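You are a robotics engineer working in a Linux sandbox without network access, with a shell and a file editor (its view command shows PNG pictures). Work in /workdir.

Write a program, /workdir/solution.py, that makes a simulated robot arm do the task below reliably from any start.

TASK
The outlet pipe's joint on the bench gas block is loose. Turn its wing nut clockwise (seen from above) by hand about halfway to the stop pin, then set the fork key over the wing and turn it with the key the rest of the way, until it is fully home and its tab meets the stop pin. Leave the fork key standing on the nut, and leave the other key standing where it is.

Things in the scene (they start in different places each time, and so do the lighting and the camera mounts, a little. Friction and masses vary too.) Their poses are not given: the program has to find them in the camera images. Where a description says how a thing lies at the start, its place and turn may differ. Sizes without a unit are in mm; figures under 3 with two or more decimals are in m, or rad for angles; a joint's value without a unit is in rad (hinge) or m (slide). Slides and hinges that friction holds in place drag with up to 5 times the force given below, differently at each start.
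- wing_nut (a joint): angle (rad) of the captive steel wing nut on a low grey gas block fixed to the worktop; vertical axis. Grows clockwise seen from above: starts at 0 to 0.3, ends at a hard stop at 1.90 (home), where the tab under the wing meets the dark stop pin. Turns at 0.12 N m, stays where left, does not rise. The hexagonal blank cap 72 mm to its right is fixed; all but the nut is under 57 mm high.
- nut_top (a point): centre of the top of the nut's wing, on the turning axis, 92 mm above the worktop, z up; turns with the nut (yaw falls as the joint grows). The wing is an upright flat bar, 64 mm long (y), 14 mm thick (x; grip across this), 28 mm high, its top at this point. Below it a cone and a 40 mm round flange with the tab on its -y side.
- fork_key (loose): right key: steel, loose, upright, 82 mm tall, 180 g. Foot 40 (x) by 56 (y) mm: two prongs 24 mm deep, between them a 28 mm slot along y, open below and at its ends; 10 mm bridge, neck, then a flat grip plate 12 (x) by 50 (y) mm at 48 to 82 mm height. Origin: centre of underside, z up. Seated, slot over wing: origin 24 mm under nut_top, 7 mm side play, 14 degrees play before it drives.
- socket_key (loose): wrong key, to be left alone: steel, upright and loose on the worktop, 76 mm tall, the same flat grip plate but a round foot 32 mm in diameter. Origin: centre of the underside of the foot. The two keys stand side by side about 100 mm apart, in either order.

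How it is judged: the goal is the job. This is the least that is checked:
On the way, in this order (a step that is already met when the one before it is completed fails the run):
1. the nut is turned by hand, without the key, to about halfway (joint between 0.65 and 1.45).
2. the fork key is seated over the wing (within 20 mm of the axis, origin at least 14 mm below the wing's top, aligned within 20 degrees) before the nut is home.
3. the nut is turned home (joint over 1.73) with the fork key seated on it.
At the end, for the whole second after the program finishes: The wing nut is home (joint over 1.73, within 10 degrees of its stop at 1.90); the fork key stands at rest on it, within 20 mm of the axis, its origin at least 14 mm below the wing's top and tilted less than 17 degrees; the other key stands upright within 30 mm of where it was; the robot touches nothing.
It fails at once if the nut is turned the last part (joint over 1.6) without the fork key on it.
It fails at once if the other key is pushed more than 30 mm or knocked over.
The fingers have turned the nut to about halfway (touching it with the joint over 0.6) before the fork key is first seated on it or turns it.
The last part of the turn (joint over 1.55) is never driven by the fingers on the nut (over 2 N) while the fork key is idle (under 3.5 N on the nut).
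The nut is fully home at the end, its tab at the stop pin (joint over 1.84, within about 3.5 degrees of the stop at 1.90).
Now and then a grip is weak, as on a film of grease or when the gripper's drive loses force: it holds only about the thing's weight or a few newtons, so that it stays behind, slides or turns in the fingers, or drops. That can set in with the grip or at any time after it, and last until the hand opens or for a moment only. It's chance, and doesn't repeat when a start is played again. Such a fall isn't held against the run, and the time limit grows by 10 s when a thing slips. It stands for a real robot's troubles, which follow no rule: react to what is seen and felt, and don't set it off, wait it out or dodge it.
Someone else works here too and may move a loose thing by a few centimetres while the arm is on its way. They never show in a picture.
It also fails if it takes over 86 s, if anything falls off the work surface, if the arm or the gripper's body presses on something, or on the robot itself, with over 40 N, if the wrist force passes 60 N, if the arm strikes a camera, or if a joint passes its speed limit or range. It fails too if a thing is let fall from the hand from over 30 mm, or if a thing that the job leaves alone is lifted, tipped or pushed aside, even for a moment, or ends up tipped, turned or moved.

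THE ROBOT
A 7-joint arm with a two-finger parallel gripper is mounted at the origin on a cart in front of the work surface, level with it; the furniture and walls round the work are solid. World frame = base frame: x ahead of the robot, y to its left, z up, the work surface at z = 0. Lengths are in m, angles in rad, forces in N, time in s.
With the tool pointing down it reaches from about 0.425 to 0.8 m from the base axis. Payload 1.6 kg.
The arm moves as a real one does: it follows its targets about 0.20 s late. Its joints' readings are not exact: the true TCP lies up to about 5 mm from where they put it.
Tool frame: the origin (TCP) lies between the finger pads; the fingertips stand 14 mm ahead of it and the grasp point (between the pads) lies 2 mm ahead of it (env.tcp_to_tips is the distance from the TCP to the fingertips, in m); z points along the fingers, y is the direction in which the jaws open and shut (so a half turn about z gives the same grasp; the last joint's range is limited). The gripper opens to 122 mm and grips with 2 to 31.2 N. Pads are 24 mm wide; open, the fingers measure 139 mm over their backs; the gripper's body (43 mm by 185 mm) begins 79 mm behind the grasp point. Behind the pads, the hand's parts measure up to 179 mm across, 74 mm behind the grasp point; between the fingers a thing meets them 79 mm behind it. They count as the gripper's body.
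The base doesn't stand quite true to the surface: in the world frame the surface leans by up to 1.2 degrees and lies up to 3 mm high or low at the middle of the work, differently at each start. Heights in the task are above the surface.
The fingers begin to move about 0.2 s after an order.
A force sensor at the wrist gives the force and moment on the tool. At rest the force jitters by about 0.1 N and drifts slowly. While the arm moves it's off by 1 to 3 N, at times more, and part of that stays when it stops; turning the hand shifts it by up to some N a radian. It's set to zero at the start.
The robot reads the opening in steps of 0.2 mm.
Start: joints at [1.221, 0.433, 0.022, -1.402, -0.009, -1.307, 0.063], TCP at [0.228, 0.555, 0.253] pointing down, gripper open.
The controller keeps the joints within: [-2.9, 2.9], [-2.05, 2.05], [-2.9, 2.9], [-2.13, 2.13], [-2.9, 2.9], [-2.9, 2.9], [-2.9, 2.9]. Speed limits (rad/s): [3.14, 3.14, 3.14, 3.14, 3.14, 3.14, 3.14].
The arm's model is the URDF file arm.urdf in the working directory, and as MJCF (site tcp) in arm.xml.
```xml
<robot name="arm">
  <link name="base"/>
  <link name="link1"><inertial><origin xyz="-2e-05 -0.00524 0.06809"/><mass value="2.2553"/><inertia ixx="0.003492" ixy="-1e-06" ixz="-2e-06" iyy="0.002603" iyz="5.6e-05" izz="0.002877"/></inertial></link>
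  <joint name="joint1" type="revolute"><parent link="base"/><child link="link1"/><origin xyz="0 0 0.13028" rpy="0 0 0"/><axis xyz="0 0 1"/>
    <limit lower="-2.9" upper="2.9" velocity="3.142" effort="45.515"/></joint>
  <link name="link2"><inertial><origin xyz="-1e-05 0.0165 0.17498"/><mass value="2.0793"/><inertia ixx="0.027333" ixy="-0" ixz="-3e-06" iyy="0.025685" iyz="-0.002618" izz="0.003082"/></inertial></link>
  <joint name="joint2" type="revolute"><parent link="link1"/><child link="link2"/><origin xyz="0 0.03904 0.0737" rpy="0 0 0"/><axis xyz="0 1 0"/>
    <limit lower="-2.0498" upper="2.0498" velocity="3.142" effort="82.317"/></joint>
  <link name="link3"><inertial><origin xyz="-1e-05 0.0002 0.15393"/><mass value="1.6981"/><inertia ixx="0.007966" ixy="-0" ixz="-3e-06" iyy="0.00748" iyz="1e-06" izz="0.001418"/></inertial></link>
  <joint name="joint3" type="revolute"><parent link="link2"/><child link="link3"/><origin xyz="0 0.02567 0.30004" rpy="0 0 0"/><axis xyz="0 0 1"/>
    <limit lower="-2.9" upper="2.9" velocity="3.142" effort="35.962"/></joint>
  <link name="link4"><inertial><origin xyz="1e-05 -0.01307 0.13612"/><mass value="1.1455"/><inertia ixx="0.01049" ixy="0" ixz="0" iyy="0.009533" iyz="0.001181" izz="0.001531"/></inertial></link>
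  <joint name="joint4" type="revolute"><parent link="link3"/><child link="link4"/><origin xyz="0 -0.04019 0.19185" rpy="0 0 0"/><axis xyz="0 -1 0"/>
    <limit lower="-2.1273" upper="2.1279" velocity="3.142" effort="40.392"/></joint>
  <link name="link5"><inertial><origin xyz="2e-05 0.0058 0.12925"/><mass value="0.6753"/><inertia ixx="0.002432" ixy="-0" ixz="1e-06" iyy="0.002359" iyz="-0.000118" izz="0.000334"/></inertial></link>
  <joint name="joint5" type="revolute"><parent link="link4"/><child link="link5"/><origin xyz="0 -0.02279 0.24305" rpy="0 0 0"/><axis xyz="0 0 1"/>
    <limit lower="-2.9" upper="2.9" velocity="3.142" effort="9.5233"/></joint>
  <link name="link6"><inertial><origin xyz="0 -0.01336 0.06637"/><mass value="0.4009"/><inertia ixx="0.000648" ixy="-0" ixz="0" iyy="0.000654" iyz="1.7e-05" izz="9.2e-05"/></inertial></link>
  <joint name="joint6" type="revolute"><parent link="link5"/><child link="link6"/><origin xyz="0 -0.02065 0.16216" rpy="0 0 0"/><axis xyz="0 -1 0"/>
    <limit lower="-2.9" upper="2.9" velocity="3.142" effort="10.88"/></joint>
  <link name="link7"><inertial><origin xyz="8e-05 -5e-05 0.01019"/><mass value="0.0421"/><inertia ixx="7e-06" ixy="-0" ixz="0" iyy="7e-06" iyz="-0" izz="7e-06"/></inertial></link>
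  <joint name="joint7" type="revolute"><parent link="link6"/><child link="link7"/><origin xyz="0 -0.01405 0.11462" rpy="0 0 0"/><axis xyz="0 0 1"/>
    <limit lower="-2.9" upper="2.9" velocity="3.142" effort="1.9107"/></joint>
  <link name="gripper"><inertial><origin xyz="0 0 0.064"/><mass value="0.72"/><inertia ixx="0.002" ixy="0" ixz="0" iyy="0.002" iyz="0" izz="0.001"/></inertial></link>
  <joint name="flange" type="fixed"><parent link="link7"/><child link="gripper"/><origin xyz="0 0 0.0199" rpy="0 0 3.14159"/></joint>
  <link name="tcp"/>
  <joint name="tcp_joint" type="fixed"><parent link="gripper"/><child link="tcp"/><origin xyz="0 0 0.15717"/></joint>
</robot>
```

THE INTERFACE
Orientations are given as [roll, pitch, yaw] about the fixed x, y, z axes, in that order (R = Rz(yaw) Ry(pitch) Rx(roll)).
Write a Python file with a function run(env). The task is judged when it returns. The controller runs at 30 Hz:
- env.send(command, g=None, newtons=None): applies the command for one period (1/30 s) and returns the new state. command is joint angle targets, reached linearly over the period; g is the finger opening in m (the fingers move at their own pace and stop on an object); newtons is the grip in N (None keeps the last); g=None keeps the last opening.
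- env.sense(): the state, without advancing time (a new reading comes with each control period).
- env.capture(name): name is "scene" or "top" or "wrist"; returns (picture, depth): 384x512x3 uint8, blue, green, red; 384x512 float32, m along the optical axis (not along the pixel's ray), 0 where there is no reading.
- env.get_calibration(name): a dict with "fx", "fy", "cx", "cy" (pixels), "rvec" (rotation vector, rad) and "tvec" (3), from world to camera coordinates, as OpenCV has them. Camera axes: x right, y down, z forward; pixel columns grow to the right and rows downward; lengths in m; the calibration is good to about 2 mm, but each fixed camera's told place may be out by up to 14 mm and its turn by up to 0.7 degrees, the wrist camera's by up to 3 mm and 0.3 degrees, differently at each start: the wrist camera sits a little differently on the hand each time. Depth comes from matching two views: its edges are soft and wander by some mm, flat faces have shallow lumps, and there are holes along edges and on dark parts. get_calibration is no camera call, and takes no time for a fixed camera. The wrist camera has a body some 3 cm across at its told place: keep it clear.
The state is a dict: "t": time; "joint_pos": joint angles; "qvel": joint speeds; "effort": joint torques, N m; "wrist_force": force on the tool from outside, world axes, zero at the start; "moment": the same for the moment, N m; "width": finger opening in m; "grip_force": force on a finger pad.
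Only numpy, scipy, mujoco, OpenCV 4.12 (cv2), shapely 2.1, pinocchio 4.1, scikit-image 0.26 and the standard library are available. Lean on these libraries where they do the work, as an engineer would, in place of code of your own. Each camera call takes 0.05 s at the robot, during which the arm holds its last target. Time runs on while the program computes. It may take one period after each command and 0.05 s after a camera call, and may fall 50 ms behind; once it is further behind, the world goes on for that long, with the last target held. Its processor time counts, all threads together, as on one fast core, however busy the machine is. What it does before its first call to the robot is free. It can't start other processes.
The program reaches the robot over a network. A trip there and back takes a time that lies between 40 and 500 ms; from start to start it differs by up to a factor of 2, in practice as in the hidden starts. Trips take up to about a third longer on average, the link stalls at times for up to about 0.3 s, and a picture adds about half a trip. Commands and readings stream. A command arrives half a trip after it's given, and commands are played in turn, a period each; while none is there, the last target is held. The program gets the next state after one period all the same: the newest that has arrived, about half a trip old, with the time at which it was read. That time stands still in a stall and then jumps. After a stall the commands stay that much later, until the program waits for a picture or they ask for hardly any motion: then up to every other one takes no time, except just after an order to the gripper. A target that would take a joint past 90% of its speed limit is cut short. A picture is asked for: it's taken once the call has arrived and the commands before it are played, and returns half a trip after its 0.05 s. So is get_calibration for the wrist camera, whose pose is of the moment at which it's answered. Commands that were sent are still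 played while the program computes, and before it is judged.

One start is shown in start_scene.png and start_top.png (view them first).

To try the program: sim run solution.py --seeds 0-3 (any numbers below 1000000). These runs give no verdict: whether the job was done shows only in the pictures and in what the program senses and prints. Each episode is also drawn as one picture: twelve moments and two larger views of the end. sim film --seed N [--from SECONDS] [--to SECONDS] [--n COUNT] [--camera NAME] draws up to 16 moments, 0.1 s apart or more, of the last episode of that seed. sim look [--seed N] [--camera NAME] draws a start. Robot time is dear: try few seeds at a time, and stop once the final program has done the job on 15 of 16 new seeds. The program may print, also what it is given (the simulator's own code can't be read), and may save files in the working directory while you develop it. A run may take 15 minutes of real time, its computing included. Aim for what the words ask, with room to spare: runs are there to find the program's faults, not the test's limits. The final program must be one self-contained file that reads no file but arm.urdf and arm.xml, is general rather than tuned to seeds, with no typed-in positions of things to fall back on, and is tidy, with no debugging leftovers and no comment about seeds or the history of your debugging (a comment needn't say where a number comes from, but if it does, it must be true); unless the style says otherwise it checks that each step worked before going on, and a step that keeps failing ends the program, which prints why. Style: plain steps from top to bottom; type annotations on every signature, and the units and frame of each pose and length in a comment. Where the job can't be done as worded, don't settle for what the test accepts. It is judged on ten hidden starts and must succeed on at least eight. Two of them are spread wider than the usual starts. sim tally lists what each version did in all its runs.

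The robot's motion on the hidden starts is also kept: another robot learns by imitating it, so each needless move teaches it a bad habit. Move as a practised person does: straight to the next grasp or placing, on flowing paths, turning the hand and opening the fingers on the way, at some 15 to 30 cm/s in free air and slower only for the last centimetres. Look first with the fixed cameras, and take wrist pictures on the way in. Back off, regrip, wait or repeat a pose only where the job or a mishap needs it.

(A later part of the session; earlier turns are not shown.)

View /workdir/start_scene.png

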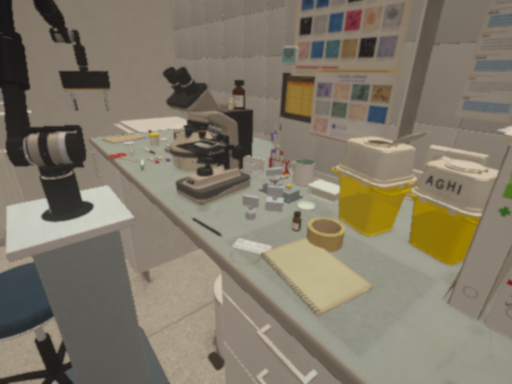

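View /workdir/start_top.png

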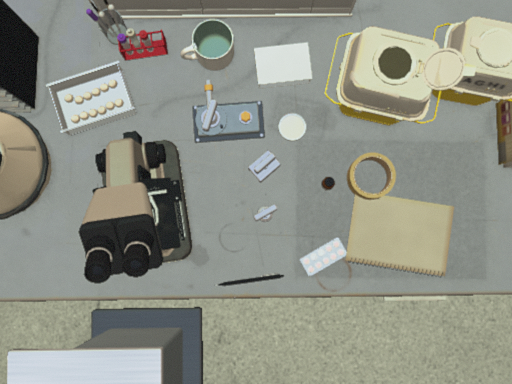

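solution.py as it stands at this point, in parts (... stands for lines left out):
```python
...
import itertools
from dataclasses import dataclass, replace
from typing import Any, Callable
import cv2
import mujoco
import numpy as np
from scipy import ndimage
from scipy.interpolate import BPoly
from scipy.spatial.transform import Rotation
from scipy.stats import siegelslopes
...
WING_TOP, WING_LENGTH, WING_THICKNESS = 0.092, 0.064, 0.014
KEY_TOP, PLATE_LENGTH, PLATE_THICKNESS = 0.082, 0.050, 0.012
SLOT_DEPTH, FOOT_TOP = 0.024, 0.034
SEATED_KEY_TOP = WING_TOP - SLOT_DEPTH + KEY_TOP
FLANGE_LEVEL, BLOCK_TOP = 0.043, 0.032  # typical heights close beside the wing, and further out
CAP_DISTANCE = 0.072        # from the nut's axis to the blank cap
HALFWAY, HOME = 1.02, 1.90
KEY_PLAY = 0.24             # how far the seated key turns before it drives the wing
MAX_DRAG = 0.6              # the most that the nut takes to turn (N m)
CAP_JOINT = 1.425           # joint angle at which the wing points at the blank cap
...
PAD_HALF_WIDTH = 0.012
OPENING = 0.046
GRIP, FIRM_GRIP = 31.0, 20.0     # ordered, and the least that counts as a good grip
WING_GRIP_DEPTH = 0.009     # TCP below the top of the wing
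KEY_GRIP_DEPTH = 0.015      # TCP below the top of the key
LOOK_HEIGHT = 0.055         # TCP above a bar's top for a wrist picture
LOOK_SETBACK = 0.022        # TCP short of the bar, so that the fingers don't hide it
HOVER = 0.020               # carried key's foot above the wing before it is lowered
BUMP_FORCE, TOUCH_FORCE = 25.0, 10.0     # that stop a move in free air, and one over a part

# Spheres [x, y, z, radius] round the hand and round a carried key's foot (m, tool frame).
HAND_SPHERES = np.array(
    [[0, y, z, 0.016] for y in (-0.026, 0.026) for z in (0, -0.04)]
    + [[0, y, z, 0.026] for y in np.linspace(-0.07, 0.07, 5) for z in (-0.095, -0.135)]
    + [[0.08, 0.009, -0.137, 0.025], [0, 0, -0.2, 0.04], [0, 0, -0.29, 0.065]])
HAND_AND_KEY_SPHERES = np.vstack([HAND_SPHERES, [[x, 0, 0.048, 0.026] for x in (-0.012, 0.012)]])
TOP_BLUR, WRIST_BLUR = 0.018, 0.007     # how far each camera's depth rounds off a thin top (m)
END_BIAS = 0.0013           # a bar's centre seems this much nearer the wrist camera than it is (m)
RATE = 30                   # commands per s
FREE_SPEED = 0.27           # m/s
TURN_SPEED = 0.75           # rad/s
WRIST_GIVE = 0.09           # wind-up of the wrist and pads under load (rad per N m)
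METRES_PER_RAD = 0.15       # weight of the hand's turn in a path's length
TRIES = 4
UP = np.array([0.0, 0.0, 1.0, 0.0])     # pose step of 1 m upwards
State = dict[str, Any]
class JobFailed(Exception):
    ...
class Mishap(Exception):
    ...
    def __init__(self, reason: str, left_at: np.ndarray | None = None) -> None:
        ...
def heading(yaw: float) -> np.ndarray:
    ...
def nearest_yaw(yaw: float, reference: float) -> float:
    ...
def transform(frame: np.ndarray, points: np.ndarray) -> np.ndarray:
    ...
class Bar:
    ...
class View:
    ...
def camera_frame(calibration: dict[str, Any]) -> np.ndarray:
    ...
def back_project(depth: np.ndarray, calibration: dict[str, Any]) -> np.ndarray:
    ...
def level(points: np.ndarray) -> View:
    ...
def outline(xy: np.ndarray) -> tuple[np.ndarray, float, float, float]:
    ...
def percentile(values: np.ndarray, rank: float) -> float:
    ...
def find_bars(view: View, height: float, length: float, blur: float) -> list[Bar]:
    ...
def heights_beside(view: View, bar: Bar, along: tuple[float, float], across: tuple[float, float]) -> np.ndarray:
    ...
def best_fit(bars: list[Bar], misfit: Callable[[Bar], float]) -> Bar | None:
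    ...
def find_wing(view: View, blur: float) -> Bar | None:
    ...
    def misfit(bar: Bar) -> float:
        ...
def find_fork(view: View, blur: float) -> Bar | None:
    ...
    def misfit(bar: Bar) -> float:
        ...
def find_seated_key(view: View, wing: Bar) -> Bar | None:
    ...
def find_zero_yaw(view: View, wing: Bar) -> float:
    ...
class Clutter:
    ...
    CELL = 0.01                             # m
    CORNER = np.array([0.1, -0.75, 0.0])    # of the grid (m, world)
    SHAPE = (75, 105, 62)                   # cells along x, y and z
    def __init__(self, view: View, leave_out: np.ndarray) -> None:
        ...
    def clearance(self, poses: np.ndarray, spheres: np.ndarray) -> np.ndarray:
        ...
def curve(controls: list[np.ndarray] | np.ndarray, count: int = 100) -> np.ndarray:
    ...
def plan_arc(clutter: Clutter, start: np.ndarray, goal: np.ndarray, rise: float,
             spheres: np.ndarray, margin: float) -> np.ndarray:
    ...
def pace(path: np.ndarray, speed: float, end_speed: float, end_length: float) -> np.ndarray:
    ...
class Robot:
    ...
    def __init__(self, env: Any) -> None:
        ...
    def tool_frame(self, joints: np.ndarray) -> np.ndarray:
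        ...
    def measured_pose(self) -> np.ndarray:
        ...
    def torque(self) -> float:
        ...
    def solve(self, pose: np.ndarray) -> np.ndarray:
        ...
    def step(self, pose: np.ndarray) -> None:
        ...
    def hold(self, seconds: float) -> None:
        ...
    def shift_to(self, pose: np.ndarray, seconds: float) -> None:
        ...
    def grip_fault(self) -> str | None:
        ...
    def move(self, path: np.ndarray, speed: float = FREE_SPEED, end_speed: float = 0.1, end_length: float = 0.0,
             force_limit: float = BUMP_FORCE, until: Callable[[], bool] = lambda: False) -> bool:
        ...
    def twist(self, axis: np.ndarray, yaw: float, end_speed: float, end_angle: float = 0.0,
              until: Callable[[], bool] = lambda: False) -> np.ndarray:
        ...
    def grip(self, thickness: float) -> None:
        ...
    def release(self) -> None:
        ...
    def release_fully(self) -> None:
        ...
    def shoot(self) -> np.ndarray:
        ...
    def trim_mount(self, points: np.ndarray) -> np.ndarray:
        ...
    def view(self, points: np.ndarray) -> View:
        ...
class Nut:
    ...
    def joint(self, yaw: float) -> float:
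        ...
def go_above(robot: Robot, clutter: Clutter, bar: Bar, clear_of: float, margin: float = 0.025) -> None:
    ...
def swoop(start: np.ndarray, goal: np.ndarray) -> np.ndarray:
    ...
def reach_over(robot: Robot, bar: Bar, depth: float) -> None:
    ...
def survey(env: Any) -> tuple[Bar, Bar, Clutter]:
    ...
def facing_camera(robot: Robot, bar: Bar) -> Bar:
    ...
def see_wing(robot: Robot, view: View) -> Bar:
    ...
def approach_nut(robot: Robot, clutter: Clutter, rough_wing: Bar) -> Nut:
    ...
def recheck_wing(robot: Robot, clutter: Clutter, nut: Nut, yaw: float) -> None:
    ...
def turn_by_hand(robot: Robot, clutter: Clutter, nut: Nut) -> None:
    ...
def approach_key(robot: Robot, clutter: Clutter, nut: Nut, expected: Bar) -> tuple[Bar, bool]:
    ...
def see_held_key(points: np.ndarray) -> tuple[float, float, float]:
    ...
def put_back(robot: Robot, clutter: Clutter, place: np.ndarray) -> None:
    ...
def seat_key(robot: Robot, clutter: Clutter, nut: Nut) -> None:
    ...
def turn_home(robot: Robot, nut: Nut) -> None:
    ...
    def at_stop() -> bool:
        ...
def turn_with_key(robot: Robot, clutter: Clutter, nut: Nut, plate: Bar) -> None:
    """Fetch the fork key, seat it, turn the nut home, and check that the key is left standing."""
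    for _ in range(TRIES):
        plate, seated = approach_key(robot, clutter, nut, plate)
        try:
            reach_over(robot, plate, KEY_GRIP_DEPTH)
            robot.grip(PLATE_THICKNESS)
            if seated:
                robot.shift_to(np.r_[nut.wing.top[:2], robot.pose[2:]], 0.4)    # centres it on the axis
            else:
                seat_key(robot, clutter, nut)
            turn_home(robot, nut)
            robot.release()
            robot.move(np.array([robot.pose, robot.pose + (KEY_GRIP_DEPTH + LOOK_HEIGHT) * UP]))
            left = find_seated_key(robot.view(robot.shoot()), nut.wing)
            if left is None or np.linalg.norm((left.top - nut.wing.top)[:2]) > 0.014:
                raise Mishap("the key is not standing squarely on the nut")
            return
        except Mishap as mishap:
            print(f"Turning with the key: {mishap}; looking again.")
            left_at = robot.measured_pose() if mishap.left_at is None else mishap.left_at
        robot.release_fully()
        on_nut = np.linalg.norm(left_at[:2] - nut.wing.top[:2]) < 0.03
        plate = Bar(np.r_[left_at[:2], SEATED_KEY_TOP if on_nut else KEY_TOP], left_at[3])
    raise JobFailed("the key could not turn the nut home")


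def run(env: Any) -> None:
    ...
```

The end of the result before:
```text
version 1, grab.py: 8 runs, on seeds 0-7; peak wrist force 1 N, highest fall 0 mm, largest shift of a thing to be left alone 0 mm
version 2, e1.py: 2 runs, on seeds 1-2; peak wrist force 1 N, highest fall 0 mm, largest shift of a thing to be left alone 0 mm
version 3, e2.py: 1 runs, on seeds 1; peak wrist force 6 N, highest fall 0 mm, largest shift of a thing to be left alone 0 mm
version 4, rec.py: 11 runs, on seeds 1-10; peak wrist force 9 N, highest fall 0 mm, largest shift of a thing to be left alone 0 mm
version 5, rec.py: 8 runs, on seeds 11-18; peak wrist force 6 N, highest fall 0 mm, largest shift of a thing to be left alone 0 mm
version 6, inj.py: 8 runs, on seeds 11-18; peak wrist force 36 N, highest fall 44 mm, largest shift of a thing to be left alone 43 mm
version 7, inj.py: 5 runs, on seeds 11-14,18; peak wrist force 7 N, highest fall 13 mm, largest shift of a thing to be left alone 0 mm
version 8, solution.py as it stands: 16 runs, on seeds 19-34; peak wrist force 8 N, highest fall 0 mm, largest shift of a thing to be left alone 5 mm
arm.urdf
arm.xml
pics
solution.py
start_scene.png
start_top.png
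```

```bash
cd /workdir; mkdir -p /tmp/w; for s in $(seq 19 34); do sim film --seed $s --n 2 --camera top; done > /tmp/w/f.txt; head -4 /tmp/w/f.txt; python -c "
import cv2
f=[l.split()[-1] for l in open('/tmp/w/f.txt') if 'png' in l];print(len(f),cv2.imread(f[0]).shape)"
```

```text
picture: /workdir/pics/part_0_19.png
picture: /workdir/pics/part_1_20.png
picture: /workdir/pics/part_2_21.png
picture: /workdir/pics/part_3_22.png
16 (450, 1200, 3)
```

```bash
cd /workdir; python -c "
import cv2,numpy as np
f=[l.split()[-1] for l in open('/tmp/w/f.txt') if 'png' in l];o=[]
for s,x in enumerate(f):
    i=cv2.imread(x);a,b=i[:,:600],i[:,600:]
    g=lambda z:cv2.cvtColor(z,cv2.COLOR_BGR2GRAY)
    c=np.dstack([g(a),g(a),g(b)])[60:360,170:440];c=cv2.resize(c,None,fx=1.7,fy=1.7,interpolation=cv2.INTER_CUBIC);cv2.putText(c,str(s+19),(5,25),0,.8,(0,255,255),2);o.append(c)
cv2.imwrite('/tmp/w/m.png',np.vstack([np.hstack(o[k:k+4]) for k in range(0,16,4)]))"
```

View /tmp/w/m.png

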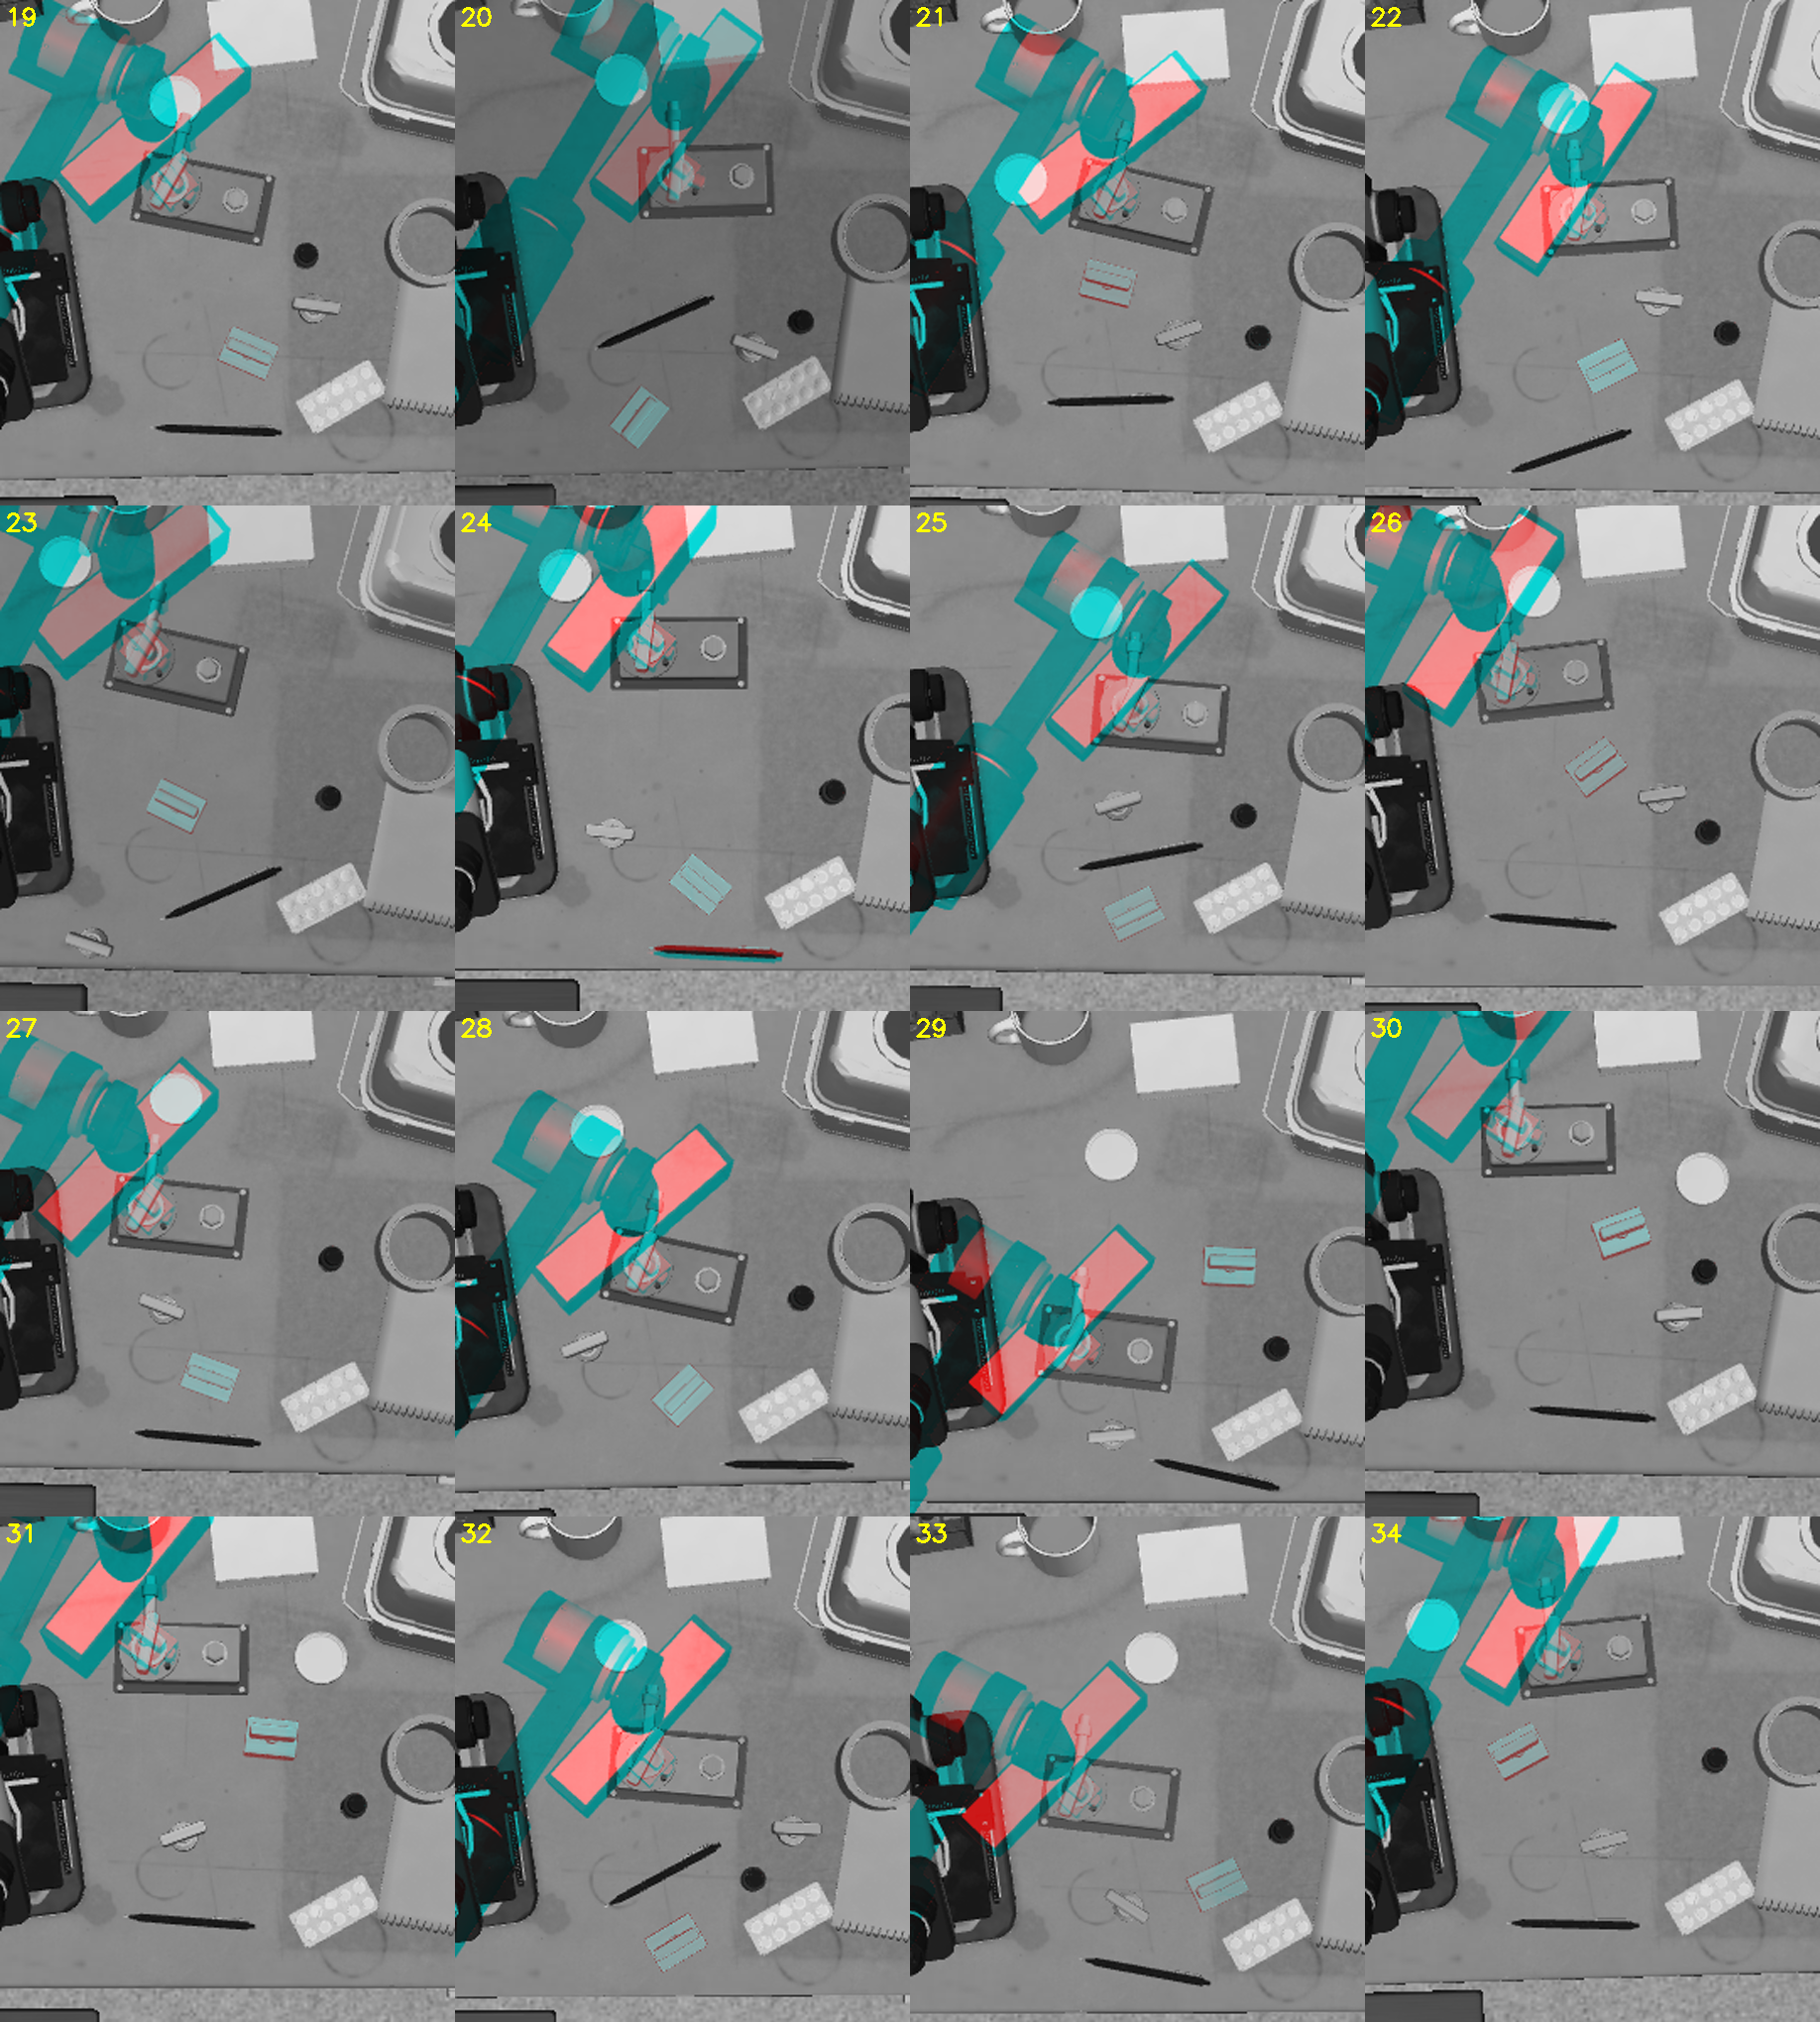

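```bash
cd /workdir; sim film --seed 24 --n 16 --camera top | tee /tmp/w/g.txt; python -c "
import cv2,numpy as np
i=cv2.imread(open('/tmp/w/g.txt').read().split()[-1]);print(i.shape);cv2.imwrite('/tmp/w/m.png',cv2.resize(i,None,fx=1.5,fy=1.5,interpolation=cv2.INTER_CUBIC))
h,w=i.shape[0]//4,i.shape[1]//4
for k in range(16):
    t=cv2.cvtColor(i[k//4*h:(k//4+1)*h,k%4*w:(k%4+1)*w],cv2.COLOR_BGR2GRAY).astype(float)[int(h*.70):int(h*.748),int(w*.5):int(w*.58)]
    d=np.clip(np.median(t)-t-10,0,None).sum(1);print(k,round((d*np.arange(len(d))).sum()/d.sum(),2))"
```

View /tmp/w/m.png

```text
picture: /workdir/pics/part_16_24.png
(900, 1200, 3)
0 4.95
1 4.95
2 4.95
3 4.95
4 4.88
5 4.88
6 4.88
7 4.88
8 5.03
9 2.89
10 6.23
11 6.23
12 6.23
13 6.23
14 6.23
15 6.23
```

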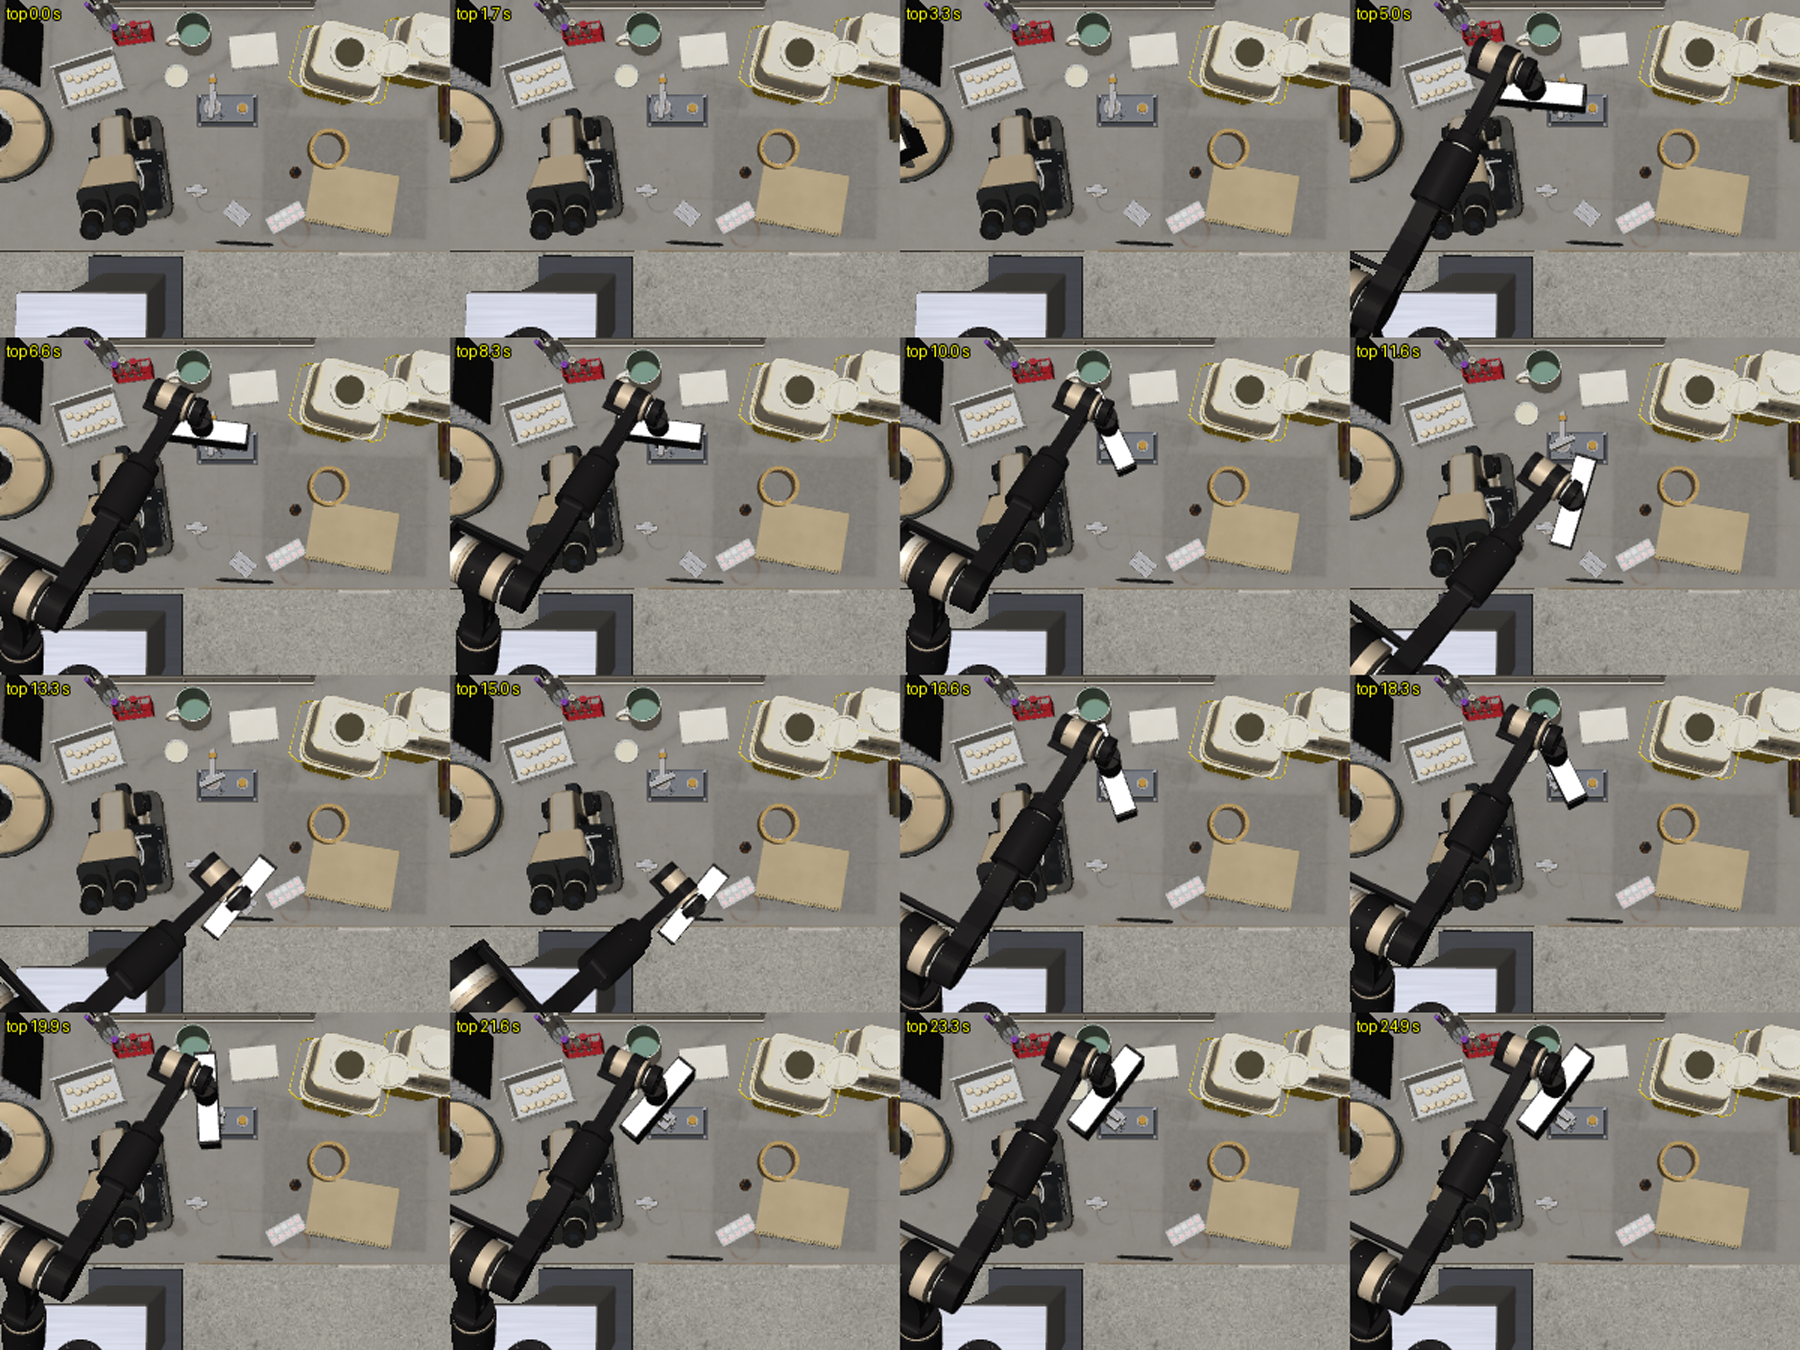

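```bash
cd /workdir; sim film --seed 24 --from 14.2 --to 15.7 --n 12 --camera wrist | tee /tmp/w/g.txt; python -c "
import cv2
i=cv2.imread(open('/tmp/w/g.txt').read().split()[-1]);cv2.imwrite('/tmp/w/m.png',cv2.resize(i,None,fx=1.6,fy=1.6,interpolation=cv2.INTER_CUBIC))"
```

View /tmp/w/m.png

```text
picture: /workdir/pics/part_17_24.png
```

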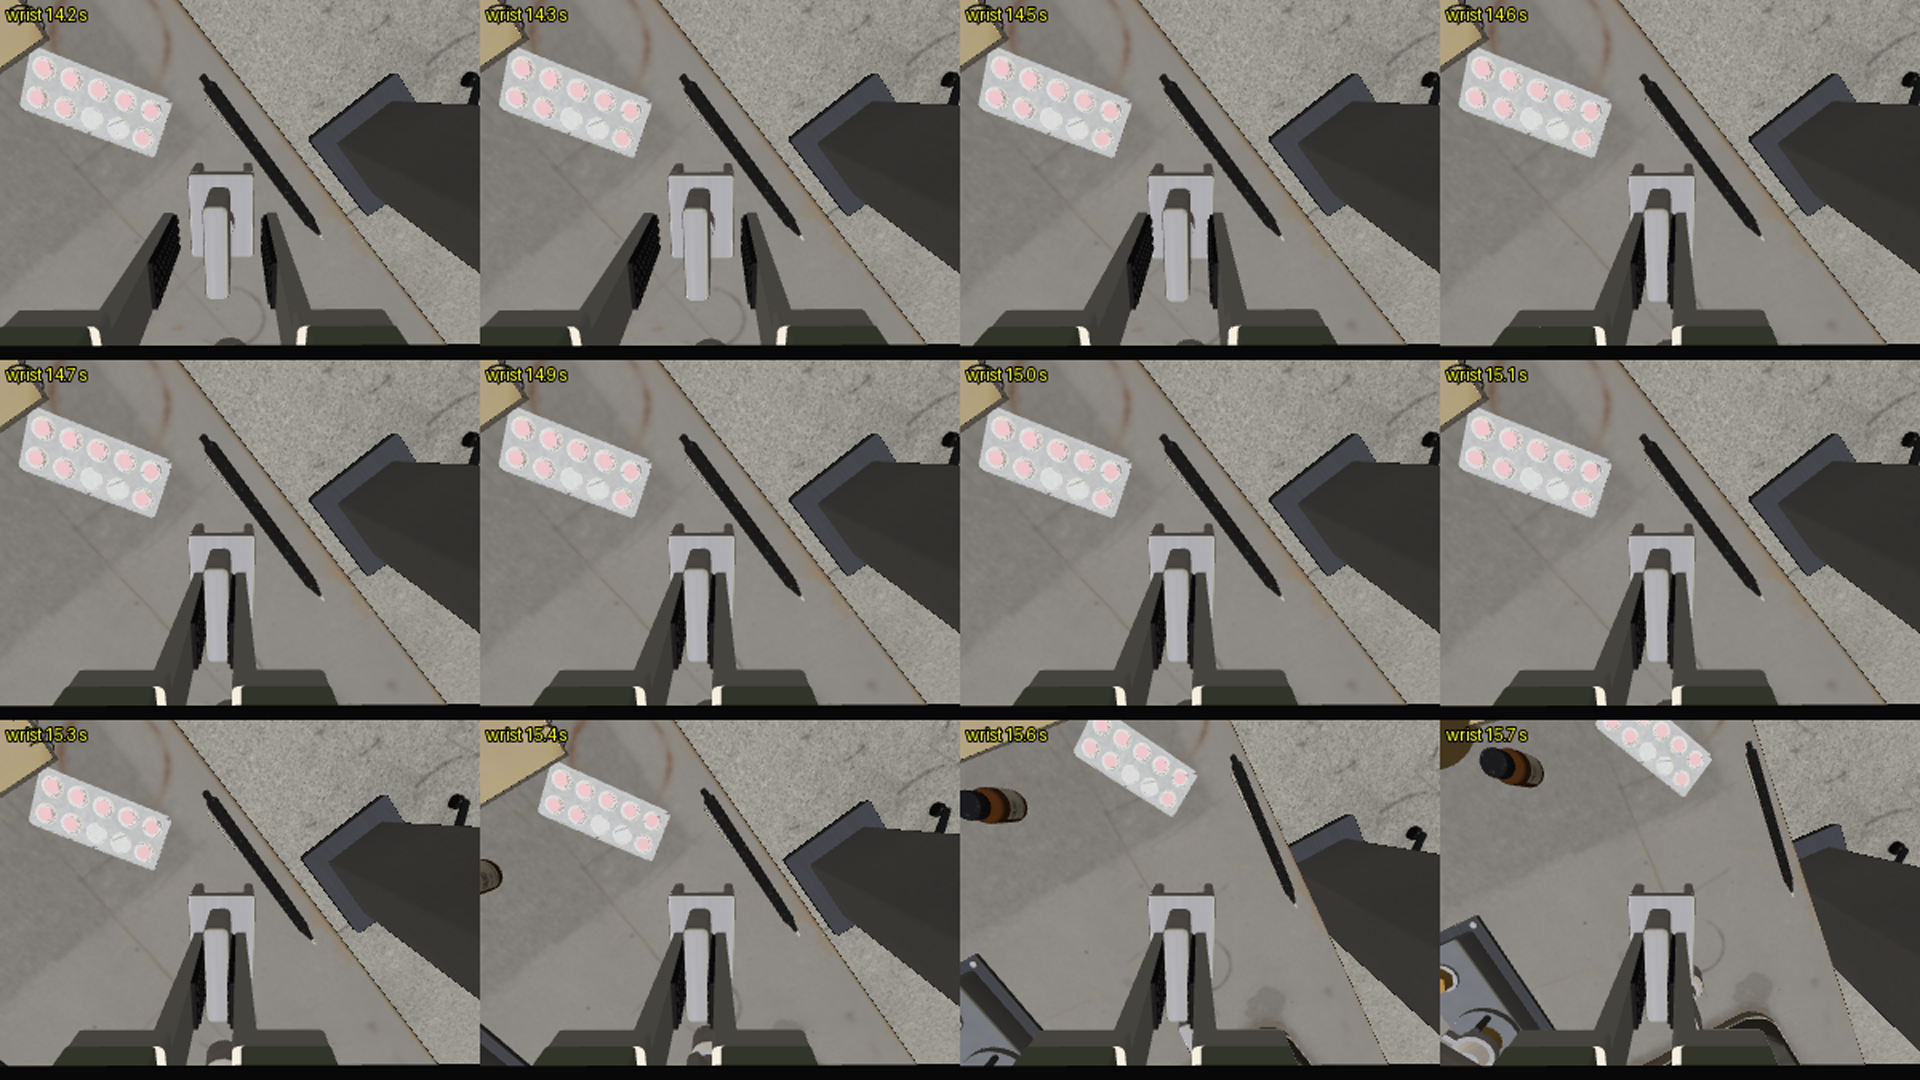

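```bash
cd /workdir; cat > lift.py <<'E'
import sys,numpy as np
sys.path.insert(0,'/workdir')
import solution as S
def run(env):
    r=S.Robot(env);w,f,c=S.survey(env)
    f.yaw=S.nearest_yaw(f.yaw,-1.2);S.go_above(r,c,f,0,.07)
    low=r.pose.copy()
    for v0,L,pre in ((.27,0,0),(.04,.01,0),(.02,.008,0),(.27,0,.002),(.04,.01,.002),(.27,0,.004),(.04,.01,.004),(.02,.006,.002)):
        r.move(np.array([r.pose,low+.03*S.UP]));r.move(np.array([r.pose,low]),.15,.05,.025)
        r.pose=r.pose+pre*S.UP;r.hold(.75)
        foot=lambda:S.transform(r.tool_frame(r.state['joint_pos']),np.array([0,0,.067]))
        p0=foot();P=[]
        path=S.pace(np.array([r.pose+.08*S.UP,r.pose]),.27,v0,L)[::-1]
        for x in list(path)+[path[-1]]*18: r.step(x);P.append(foot()-p0)
        P=np.array(P);lat=np.linalg.norm(P[:,:2],axis=1)
        print(v0,L,pre,'T %.2f'%(len(path)/30),'lat<12mm %.1f  lat<40mm %.1f'%(lat[P[:,2]<.012].max()*1e3,lat[P[:,2]<.04].max()*1e3),'p0',((p0-low[:3])*1e3).round(1))
E
sim run lift.py --seeds 24
```

```text
seed 24: ran (40.38 s, 0.08 s of it while the program computed)
  peaks (forces smoothed over 0.04 s; joint_speed as a share of its limit): {'wrist_N': 1.25, 'joint_speed': 0.25}; upsets: ['fork_key was moved 35 mm at 6.0 s']
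  printed:
    0.27 0 0 T 0.70 lat<12mm 6.1  lat<40mm 6.1 p0 [ -0.1  -0.2 -67. ]
    0.04 0.01 0 T 1.13 lat<12mm 4.4  lat<40mm 4.4 p0 [  0.2   0.1 -66.9]
    0.02 0.008 0 T 1.33 lat<12mm 3.9  lat<40mm 3.9 p0 [ -0.1  -0.1 -66.9]
    0.27 0 0.002 T 0.70 lat<12mm 1.9  lat<40mm 1.9 p0 [ -0.6   0.5 -66.2]
    0.04 0.01 0.002 T 1.13 lat<12mm 1.6  lat<40mm 1.6 p0 [ -0.5   0.7 -66.2]
    0.27 0 0.004 T 0.70 lat<12mm 1.8  lat<40mm 2.1 p0 [ -1.7   1.3 -66.1]
    0.04 0.01 0.004 T 1.13 lat<12mm 2.0  lat<40mm 2.0 p0 [ -1.7   1.3 -66.1]
    0.02 0.006 0.002 T 1.23 lat<12mm 1.3  lat<40mm 1.3 p0 [ -0.7   0.5 -66.1]
seed 24 drawn, picture: /workdir/pics/film_60_24.png
1 run
```

```bash
cd /workdir; python - <<'E'
s=open('solution.py').read()
def rep(a,b):
    global s
    assert s.count(a)==1,a
    s=s.replace(a,b)
rep("BUMP_FORCE, TOUCH_FORCE =","TAKE_UP = 0.002             # upward order that loads the joints' friction, so that a lift starts straight\nBUMP_FORCE, TOUCH_FORCE =")
rep('''            robot.grip(PLATE_THICKNESS)
            if seated:
''','''            if seated:
                robot.grip(PLATE_THICKNESS)
''')
rep('''            else:
                seat_key''','''            else:
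                robot.step(robot.pose + TAKE_UP * UP)
                robot.grip(PLATE_THICKNESS)
                seat_key''')
open('solution.py','w').write(s)
E
cat > inj.py <<'E'
import sys
sys.path.insert(0,'/workdir')
import solution as S
class W:
    def __init__(s,e): s.e=e;s.k=None;s.over=False
    def __getattr__(s,n): return getattr(s.e,n)
    def send(s,q,g,n):
        if s.k is not None and not s.over:
            s.k+=1
            if g>0: s.over=True
            elif s.k>30: n=max(2.,min(n,31*.45**(s.k-30)))
        return s.e.send(q,g,n)
def run(env):
    w=W(env);f=S.turn_home
    def g(*a):
        w.k=w.k or 0;return f(*a)
    S.turn_home=g;S.run(w);S.turn_home=f
E
sim run inj.py --seeds 24; sim tally | tail -1
```

```text
seed 24: ran (30.22 s)
  peaks (forces smoothed over 0.04 s; joint_speed as a share of its limit): {'wrist_N': 4.51, 'joint_speed': 0.53}; upsets: ['fork_key was moved 35 mm at 5.4 s']
  printed:
    Turning with the key: the grip went weak; looking again.
    Stop felt at joint 1.92 rad.
    Done: the nut is home and the fork key stands on it.
seed 24 drawn, picture: /workdir/pics/film_61_24.png
1 run
The program as it stands hasn't run.
```

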